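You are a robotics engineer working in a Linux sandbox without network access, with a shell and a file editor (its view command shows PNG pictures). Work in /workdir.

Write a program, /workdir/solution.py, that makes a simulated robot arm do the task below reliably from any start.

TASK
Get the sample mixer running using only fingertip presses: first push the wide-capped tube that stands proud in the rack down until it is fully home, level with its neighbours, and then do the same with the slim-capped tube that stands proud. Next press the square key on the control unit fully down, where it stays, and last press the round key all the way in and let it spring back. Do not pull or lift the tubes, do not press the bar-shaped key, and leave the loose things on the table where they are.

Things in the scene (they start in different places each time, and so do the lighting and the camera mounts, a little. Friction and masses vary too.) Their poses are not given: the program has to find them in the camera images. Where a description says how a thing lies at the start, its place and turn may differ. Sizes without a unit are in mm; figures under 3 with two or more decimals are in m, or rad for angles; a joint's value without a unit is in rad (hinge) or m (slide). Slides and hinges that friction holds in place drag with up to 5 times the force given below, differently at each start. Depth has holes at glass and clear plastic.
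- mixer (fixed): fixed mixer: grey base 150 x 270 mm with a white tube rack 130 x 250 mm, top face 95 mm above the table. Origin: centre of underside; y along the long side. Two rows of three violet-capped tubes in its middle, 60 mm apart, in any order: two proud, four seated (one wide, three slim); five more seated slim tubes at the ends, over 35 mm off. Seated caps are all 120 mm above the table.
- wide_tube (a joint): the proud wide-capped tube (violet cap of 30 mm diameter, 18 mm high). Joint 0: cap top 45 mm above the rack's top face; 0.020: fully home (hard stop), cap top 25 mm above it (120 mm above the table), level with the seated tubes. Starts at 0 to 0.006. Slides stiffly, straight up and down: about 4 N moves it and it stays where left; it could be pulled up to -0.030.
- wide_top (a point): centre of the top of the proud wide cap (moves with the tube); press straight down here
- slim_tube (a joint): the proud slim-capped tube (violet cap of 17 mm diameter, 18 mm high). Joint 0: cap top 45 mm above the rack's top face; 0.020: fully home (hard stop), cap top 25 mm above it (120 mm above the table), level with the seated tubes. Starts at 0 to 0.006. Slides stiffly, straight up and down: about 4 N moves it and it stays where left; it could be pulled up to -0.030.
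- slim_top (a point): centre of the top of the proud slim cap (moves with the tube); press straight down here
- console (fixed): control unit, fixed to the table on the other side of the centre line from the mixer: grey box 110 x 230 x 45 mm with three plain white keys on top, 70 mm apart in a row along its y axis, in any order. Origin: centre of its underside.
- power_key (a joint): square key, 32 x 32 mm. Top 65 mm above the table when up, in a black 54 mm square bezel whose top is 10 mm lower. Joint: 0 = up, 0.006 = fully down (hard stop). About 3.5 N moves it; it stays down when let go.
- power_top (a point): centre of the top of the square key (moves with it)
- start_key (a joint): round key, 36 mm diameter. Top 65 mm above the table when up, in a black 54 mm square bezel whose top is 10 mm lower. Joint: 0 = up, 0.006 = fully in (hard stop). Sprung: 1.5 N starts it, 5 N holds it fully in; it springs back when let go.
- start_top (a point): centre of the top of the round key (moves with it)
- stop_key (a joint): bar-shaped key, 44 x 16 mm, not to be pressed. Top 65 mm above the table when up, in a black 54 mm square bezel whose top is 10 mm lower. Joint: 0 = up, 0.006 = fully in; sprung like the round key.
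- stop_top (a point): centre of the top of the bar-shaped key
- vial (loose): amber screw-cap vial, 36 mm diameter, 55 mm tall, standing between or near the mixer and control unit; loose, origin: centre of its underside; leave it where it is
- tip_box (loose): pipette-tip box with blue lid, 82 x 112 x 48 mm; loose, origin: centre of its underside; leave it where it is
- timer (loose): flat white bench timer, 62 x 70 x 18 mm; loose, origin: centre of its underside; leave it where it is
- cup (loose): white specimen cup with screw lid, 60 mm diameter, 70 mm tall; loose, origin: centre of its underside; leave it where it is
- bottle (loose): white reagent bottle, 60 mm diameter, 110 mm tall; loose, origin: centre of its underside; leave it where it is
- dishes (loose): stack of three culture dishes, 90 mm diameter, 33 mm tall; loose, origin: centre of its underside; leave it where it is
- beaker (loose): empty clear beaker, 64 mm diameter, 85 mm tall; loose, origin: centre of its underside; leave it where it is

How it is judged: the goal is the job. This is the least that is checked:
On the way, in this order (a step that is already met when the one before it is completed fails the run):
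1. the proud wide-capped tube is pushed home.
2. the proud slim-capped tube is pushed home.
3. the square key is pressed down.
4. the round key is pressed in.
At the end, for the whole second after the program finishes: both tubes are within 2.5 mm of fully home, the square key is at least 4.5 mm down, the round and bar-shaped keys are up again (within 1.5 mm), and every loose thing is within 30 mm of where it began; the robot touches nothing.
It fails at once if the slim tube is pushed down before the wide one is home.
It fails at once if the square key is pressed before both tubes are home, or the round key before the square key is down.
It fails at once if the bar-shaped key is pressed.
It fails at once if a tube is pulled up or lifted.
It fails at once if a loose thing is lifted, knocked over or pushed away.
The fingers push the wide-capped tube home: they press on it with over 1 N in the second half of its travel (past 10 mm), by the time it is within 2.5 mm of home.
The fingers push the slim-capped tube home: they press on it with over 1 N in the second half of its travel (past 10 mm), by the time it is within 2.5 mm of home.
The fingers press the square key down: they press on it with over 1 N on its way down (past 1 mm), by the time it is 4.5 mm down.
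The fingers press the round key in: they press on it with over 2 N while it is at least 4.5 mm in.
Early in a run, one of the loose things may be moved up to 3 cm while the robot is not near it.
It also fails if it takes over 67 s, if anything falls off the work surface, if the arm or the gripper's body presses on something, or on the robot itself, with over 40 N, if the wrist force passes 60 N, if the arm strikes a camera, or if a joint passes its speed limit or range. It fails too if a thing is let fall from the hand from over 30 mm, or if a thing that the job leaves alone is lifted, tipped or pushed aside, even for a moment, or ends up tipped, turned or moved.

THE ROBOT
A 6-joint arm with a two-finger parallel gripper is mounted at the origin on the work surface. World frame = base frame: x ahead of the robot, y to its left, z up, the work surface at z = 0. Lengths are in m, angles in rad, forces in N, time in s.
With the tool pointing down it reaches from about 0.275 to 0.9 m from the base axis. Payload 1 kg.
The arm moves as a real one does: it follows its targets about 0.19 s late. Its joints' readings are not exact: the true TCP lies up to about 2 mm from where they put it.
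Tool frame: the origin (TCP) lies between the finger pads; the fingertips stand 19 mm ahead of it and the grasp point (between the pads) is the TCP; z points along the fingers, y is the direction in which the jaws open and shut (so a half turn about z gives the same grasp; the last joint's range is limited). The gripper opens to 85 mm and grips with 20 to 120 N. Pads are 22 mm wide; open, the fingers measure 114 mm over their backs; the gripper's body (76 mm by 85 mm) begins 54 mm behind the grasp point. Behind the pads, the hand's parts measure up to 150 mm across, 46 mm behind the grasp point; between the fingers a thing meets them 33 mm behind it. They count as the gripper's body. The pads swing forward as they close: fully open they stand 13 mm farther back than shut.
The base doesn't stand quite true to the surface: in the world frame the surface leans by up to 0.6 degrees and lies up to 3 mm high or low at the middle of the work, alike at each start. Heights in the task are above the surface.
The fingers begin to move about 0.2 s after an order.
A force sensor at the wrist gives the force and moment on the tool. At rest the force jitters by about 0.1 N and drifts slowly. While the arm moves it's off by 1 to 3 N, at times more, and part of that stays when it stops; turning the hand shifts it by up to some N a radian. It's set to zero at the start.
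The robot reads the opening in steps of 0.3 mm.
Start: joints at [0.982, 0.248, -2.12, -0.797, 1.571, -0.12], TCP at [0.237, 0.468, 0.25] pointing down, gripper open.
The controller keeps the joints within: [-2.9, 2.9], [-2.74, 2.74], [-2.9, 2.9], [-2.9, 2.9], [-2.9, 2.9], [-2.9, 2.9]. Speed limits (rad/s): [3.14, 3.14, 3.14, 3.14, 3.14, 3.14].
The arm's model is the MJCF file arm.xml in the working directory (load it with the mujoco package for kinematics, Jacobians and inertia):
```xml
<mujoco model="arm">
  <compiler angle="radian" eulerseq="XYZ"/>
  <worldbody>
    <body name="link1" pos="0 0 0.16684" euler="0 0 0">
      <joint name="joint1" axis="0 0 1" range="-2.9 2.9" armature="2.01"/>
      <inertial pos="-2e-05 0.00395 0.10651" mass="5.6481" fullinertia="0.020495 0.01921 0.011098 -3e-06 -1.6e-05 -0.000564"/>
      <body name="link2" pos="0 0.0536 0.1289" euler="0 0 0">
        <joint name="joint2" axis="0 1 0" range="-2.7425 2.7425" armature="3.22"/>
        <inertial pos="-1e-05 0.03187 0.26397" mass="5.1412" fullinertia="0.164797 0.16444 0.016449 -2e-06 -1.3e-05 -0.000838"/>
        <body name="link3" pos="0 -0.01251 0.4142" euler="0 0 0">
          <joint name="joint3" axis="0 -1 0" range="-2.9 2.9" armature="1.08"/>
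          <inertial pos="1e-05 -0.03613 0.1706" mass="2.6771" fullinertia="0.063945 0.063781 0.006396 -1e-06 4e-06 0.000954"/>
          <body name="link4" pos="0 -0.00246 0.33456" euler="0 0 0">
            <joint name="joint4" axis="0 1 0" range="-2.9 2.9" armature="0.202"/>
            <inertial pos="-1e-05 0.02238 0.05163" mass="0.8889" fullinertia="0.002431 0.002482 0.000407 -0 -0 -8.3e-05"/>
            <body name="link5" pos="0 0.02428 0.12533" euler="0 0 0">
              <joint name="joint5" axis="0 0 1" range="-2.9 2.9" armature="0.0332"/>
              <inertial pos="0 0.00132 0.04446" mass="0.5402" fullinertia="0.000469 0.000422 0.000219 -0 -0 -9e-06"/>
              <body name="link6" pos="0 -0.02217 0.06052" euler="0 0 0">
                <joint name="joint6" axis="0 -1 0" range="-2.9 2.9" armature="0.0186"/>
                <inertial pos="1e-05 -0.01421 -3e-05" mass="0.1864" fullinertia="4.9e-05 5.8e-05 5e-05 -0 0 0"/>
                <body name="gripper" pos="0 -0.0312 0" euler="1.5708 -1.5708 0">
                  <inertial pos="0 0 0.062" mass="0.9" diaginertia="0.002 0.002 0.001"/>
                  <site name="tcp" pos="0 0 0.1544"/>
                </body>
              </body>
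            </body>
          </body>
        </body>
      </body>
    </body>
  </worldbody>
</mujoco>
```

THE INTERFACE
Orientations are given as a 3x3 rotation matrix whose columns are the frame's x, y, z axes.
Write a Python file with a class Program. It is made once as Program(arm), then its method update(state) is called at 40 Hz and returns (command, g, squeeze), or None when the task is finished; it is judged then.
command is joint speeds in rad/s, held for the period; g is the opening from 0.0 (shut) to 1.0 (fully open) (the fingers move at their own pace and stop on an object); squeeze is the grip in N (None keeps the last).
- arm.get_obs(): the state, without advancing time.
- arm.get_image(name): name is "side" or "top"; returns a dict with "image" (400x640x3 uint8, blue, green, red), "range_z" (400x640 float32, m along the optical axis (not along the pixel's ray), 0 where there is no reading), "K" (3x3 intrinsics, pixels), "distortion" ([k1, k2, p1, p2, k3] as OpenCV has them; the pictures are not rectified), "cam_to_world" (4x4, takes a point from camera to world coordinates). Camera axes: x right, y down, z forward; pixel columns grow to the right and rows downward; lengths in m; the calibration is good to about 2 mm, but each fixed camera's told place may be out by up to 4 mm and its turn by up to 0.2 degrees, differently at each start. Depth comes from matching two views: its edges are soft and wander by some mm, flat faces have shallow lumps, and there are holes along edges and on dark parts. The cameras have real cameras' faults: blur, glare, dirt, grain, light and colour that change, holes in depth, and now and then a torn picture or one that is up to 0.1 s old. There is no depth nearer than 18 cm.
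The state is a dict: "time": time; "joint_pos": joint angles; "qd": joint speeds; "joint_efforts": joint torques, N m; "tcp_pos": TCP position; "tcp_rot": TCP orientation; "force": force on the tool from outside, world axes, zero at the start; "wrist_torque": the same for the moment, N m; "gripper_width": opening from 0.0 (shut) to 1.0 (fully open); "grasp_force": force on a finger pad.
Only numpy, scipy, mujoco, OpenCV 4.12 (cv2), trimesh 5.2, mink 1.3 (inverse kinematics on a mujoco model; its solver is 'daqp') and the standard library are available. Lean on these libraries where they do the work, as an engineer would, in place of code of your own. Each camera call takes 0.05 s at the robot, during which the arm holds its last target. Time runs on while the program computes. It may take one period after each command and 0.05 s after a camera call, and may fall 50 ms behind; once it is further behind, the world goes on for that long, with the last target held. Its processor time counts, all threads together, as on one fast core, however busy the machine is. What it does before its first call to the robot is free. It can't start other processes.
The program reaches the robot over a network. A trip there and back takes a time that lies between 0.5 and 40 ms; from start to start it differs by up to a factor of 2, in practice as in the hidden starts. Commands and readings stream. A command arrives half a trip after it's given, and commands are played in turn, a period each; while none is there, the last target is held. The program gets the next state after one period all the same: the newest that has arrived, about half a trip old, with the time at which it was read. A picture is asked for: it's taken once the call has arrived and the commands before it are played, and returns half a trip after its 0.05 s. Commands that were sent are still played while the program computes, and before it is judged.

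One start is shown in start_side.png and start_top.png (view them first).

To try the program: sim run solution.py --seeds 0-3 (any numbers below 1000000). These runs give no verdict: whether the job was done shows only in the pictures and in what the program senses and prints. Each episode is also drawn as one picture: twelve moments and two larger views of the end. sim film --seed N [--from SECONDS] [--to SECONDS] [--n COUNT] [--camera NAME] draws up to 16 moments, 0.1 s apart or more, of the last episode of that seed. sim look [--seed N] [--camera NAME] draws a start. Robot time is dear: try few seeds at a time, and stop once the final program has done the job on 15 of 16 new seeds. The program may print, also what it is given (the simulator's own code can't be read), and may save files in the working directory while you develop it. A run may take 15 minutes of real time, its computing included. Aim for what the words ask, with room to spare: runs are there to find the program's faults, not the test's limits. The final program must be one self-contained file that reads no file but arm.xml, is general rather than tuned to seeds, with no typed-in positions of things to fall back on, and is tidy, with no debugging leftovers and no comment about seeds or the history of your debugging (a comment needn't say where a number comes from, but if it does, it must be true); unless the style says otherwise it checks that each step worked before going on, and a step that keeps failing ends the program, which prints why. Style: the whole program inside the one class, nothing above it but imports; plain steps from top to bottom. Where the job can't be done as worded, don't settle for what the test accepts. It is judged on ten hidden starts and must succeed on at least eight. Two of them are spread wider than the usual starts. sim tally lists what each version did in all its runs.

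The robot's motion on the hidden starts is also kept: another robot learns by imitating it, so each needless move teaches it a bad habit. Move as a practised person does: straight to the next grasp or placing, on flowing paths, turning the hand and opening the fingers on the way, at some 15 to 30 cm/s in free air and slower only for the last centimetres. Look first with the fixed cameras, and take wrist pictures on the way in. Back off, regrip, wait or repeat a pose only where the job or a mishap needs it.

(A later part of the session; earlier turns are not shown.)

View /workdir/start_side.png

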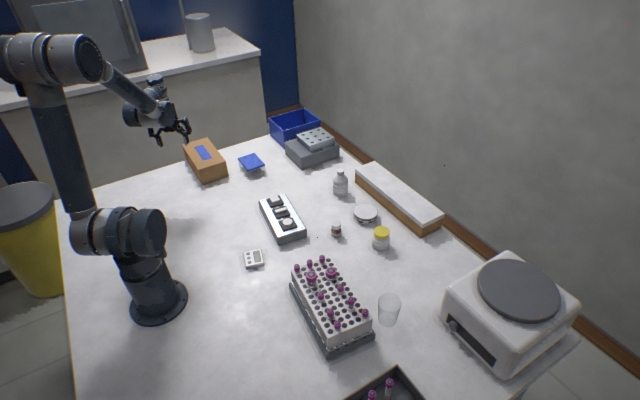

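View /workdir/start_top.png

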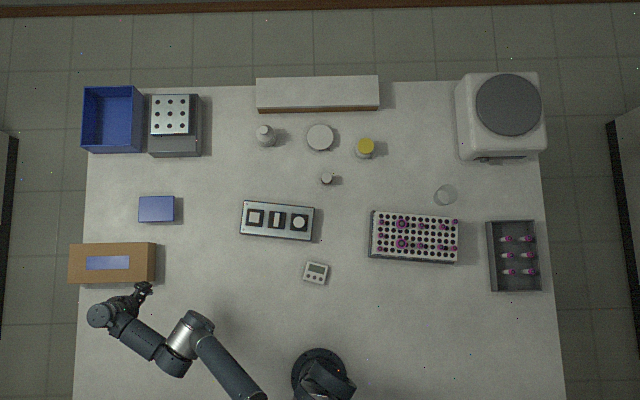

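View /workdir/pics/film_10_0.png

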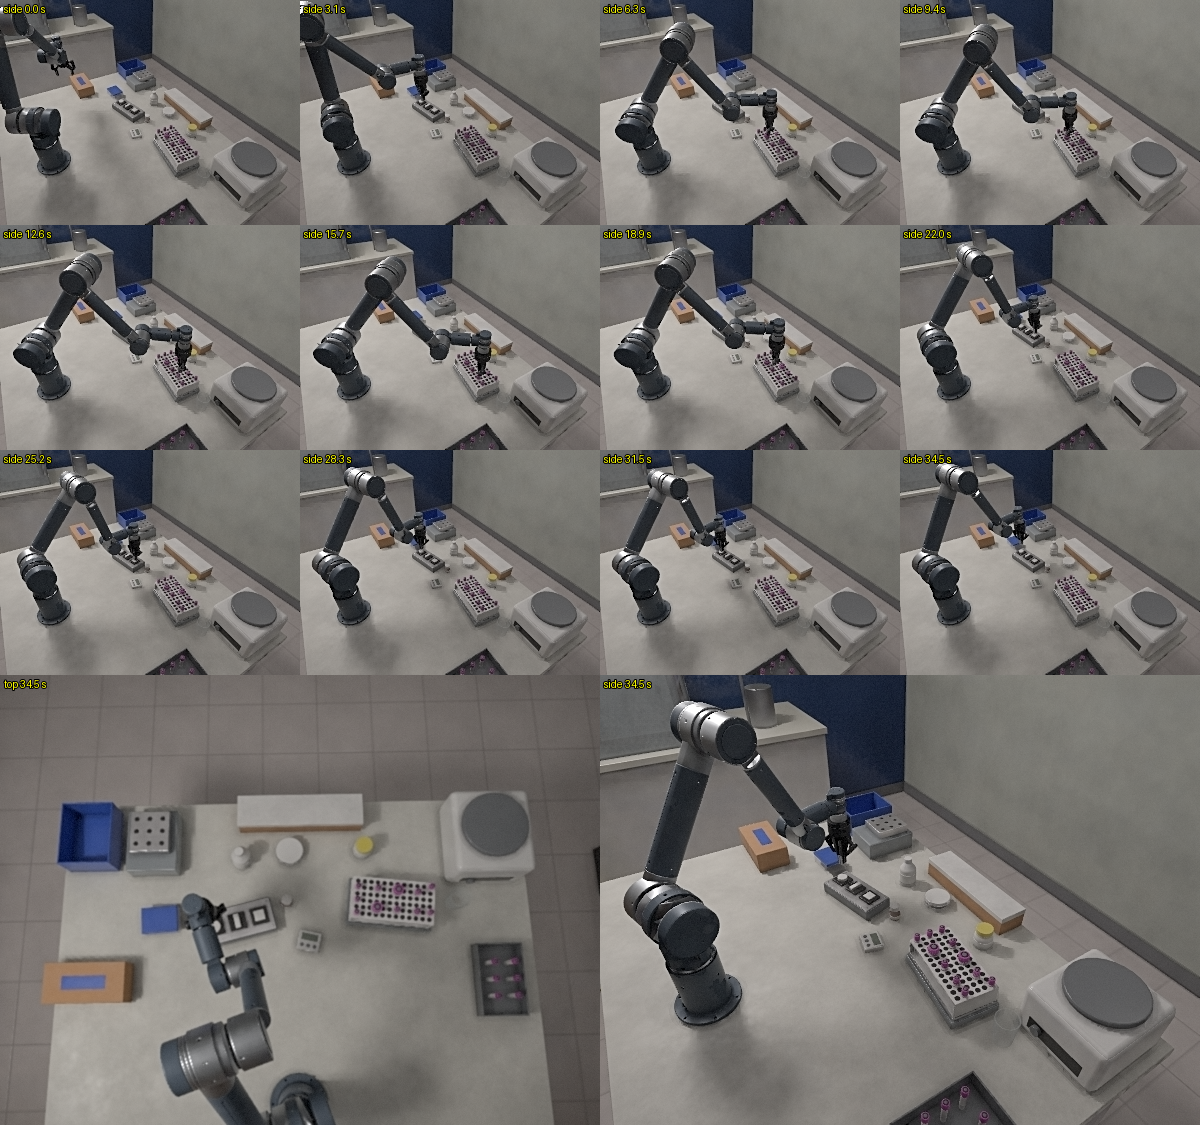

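```bash
cd /workdir; python - <<'E'
import numpy as np,glob
np.set_printoptions(precision=2,suppress=True,linewidth=170)
for f in sorted(glob.glob('data/l_*')):
  L=np.load(f);print(L[0,14:20]*1e3, L[0,20:26]*1e3)
  for i in list(range(1,14,2))+list(range(20,len(L),45)):
    r=L[i];print('%.2f'%r[0],(r[14:20]-(L[max(i-8,0),20:26]))*1e3,r[7:10])
E
```

```text
[  981.85   247.64 -2126.75  -790.81  1570.76  -120.09] [  981.81   247.45 -2128.94  -795.24  1570.76  -120.09]
0.99 [ 0.03  0.19  2.22  4.42 -0.   -0.01] [-0.03  0.02 -0.12]
1.04 [ 0.05  0.17  2.21  4.41 -0.03 -0.02] [-0.06 -0.04  0.01]
1.09 [ 0.05  0.23  2.06  3.59 -0.03 -0.02] [-0.28  0.03 -0.17]
1.14 [ 0.02  0.18  1.99 -0.6   0.01  0.01] [-0.39 -0.03 -0.74]
1.19 [ 0.05 -0.32  4.02 -2.61  0.16  0.  ] [-0.19  0.57 -0.01]
1.24 [-1.15 -0.96  5.51 -2.1   0.5  -0.01] [-0.76  0.75  0.37]
1.29 [-4.32 -1.46  5.02 -1.87  0.56 -0.  ] [-0.84  0.69  0.58]
1.47 [-6.78 -0.71  6.1  -3.23  0.25 -0.  ] [-0.14  1.15 -0.66]
2.59 [  3.42  -4.29   1.85 -10.02  -0.06  -0.02] [-0.06  0.91  0.06]
3.72 [ 1.01 -2.4   9.57  0.77 -0.04 -0.02] [-0.04  0.09 -0.46]
4.84 [ 0.05  0.06  6.81 -5.92 -0.04 -0.04] [-0.07  0.15  0.17]
5.97 [ 0.2  -3.52  7.11 -6.31 -0.32  0.09] [-9.65 -1.06 11.87]
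7.09 [ 0.22 -3.47  7.11 -6.35 -0.42  0.08] [-9.27 -1.11 11.92]
8.22 [ 0.2  -3.43  7.08 -6.38 -0.49  0.1 ] [-9.23 -1.06 11.84]
9.34 [ 0.37 -6.98  6.92 -6.33 -0.76  0.14] [-19.51  -2.4   24.08]
10.47 [ 0.08  2.91  1.9  -3.75  0.12 -0.01] [-0.43  0.04 -1.68]
11.59 [ 0.37 -0.83  7.6  -5.27 -0.03 -0.04] [-0.29 -0.    0.08]
12.72 [ 0.16 -2.86  6.76 -6.25 -0.36  0.15] [-8.56 -0.35 11.28]
13.84 [ 0.19 -2.7   6.59 -6.63 -0.49  0.17] [-8.06 -0.23 10.44]
14.97 [ 0.18 -2.6   6.61 -6.64 -0.57  0.16] [-8.23 -0.28 10.68]
16.09 [ 0.32 -5.44  6.22 -7.34 -0.93  0.36] [-16.64  -0.71  21.4 ]
17.22 [-0.16 -2.72  5.2  -4.47  0.13 -0.01] [ 0.83  0.35 -0.83]
18.34 [ 1.36 -4.28  7.18 -6.55 -0.03 -0.02] [0.64 0.48 0.72]
19.47 [ 0.22 -2.73  8.08 -3.29  0.01 -0.02] [-0.39 -0.04  0.05]
20.59 [ 0.06 -0.61  6.76 -5.36  0.21 -0.03] [-0.34 -0.14  0.21]
21.72 [ 0.2  -2.73  5.73 -6.43 -0.09  0.08] [-8.23  4.53 12.05]
22.84 [ 0.22 -2.74  5.58 -6.8  -0.13  0.06] [-7.8   4.53 12.09]
23.97 [ 0.49 -7.37  3.71 -7.43 -0.62  0.18] [-20.25  11.8   30.2 ]
25.09 [ 4.49 -3.35  2.05 -0.63 -0.02  0.  ] [-0.23  0.04 -0.29]
26.22 [ 0.02  0.02  7.18 -5.87  0.21  0.  ] [-0.23  0.24  0.09]
27.34 [ 0.05 -0.31  7.04 -6.08  0.12  0.01] [-1.4   0.92  2.05]
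28.47 [ 0.1  -0.28  7.06 -6.25  0.12  0.03] [-1.97  1.33  4.78]
29.59 [ 0.46 -6.74  4.99 -6.01 -0.68  0.17] [-18.64  13.56  29.73]
[  981.83   247.62 -2126.72  -790.79  1570.75  -120.15] [  981.79   247.41 -2128.93  -795.22  1570.76  -120.15]
1.01 [ 0.04  0.22  2.2   4.42 -0.05  0.06] [ 0.03 -0.01 -0.07]
1.06 [ 0.06  0.2   2.21  4.4  -0.02  0.03] [-0.06 -0.03 -0.05]
1.11 [ 0.05  0.27  2.04  3.6  -0.03  0.05] [-0.03 -0.07 -0.39]
1.16 [ 0.06  0.06  1.96 -0.64 -0.01  0.06] [ 0.03 -0.07 -0.51]
1.21 [ 0.07 -0.76  3.5  -3.05  0.06  0.04] [0.47 0.93 0.1 ]
1.26 [-0.8  -2.13  3.62 -2.83  0.51  0.04] [-0.61  0.93  0.3 ]
1.31 [-3.58 -3.95  1.05 -3.24  0.47  0.04] [-1.23  1.2  -0.27]
1.48 [-6.92 -4.96  0.59 -4.7   0.23  0.04] [0.04 0.98 0.41]
2.61 [ 3.96 -2.01  7.25 -4.44 -0.12  0.06] [ 0.37 -0.36 -0.37]
3.73 [  3.58  -6.74   0.18 -10.1   -0.02   0.07] [ 0.28 -0.39  0.15]
4.86 [ 0.1  -4.7   8.23 -0.65 -0.01  0.05] [ 0.51 -0.61 -0.17]
5.98 [ 0.11 -0.04  6.79 -5.92 -0.01  0.05] [ 0.58 -0.37  0.3 ]
7.11 [ 0.25 -2.97  6.57 -6.45 -0.36  0.07] [-7.29  3.71 11.19]
8.23 [ 0.24 -2.87  6.62 -6.51 -0.36  0.06] [-7.02  3.55 11.31]
9.36 [ 0.25 -2.83  6.61 -6.55 -0.44  0.07] [-7.09  3.53 11.23]
10.48 [ 0.51 -8.07  5.99 -7.33 -0.92  0.07] [-19.5    9.87  29.37]
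11.61 [ -0.1   -0.1    6.87 -10.97  -0.04   0.04] [-0.05 -1.01  0.62]
12.73 [ 0.1   0.36  8.12 -6.37  0.03  0.04] [ 0.3  -0.53  0.2 ]
13.86 [ 0.18 -3.19  7.08 -6.08 -0.34  0.05] [-6.21  4.4  10.52]
14.98 [ 0.19 -2.93  7.07 -6.27 -0.31  0.08] [-6.19  4.44 10.44]
16.11 [ 0.21 -2.9   7.04 -6.34 -0.33  0.05] [-6.05  4.42 10.55]
17.23 [ 0.35 -5.96  6.9  -6.39 -0.67  0.1 ] [-13.01   9.55  21.22]
18.36 [ 0.4  -7.38  6.17 -7.53 -0.76  0.14] [-15.28  11.28  24.27]
19.48 [-1.77  0.16 11.6   1.34 -0.    0.05] [-0.21 -0.82 -0.07]
20.61 [-5.18 -1.8   7.41 -6.24  0.4   0.02] [ 1.12  0.24 -0.06]
21.73 [ 0.11  0.72  6.86 -7.02  0.25  0.06] [0.46 0.09 0.18]
22.86 [ 0.07 -0.09  6.69 -6.01  0.26  0.08] [0.59 0.11 0.13]
23.98 [ 0.21 -2.54  5.59 -6.9  -0.17  0.09] [-8.01 -1.13 12.  ]
25.11 [ 0.24 -2.94  5.18 -7.55 -0.27  0.12] [-9.03 -1.23 13.82]
26.23 [ 0.75 -6.96  3.4  -8.84 -1.48  0.15] [-21.29  -2.88  30.75]
27.36 [-6.41 -5.46  2.73 -1.21  0.03  0.03] [ 0.01  0.56 -0.39]
28.48 [ 0.07  0.09  7.08 -5.87 -0.23  0.04] [ 0.19 -0.05  0.1 ]
29.61 [ 0.07 -0.    6.94 -6.01  0.02  0.05] [ 0.27  0.21 -0.  ]
30.73 [ 0.02 -0.23  6.81 -6.33 -0.09  0.07] [-1.04 -0.66  4.  ]
31.86 [ 0.45 -4.54  5.16 -7.21 -1.17  0.13] [-14.61  -6.32  24.26]
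32.98 [ 0.38  2.86  6.52 -3.92  0.8   0.04] [ 0.15 -0.39 -0.79]
```

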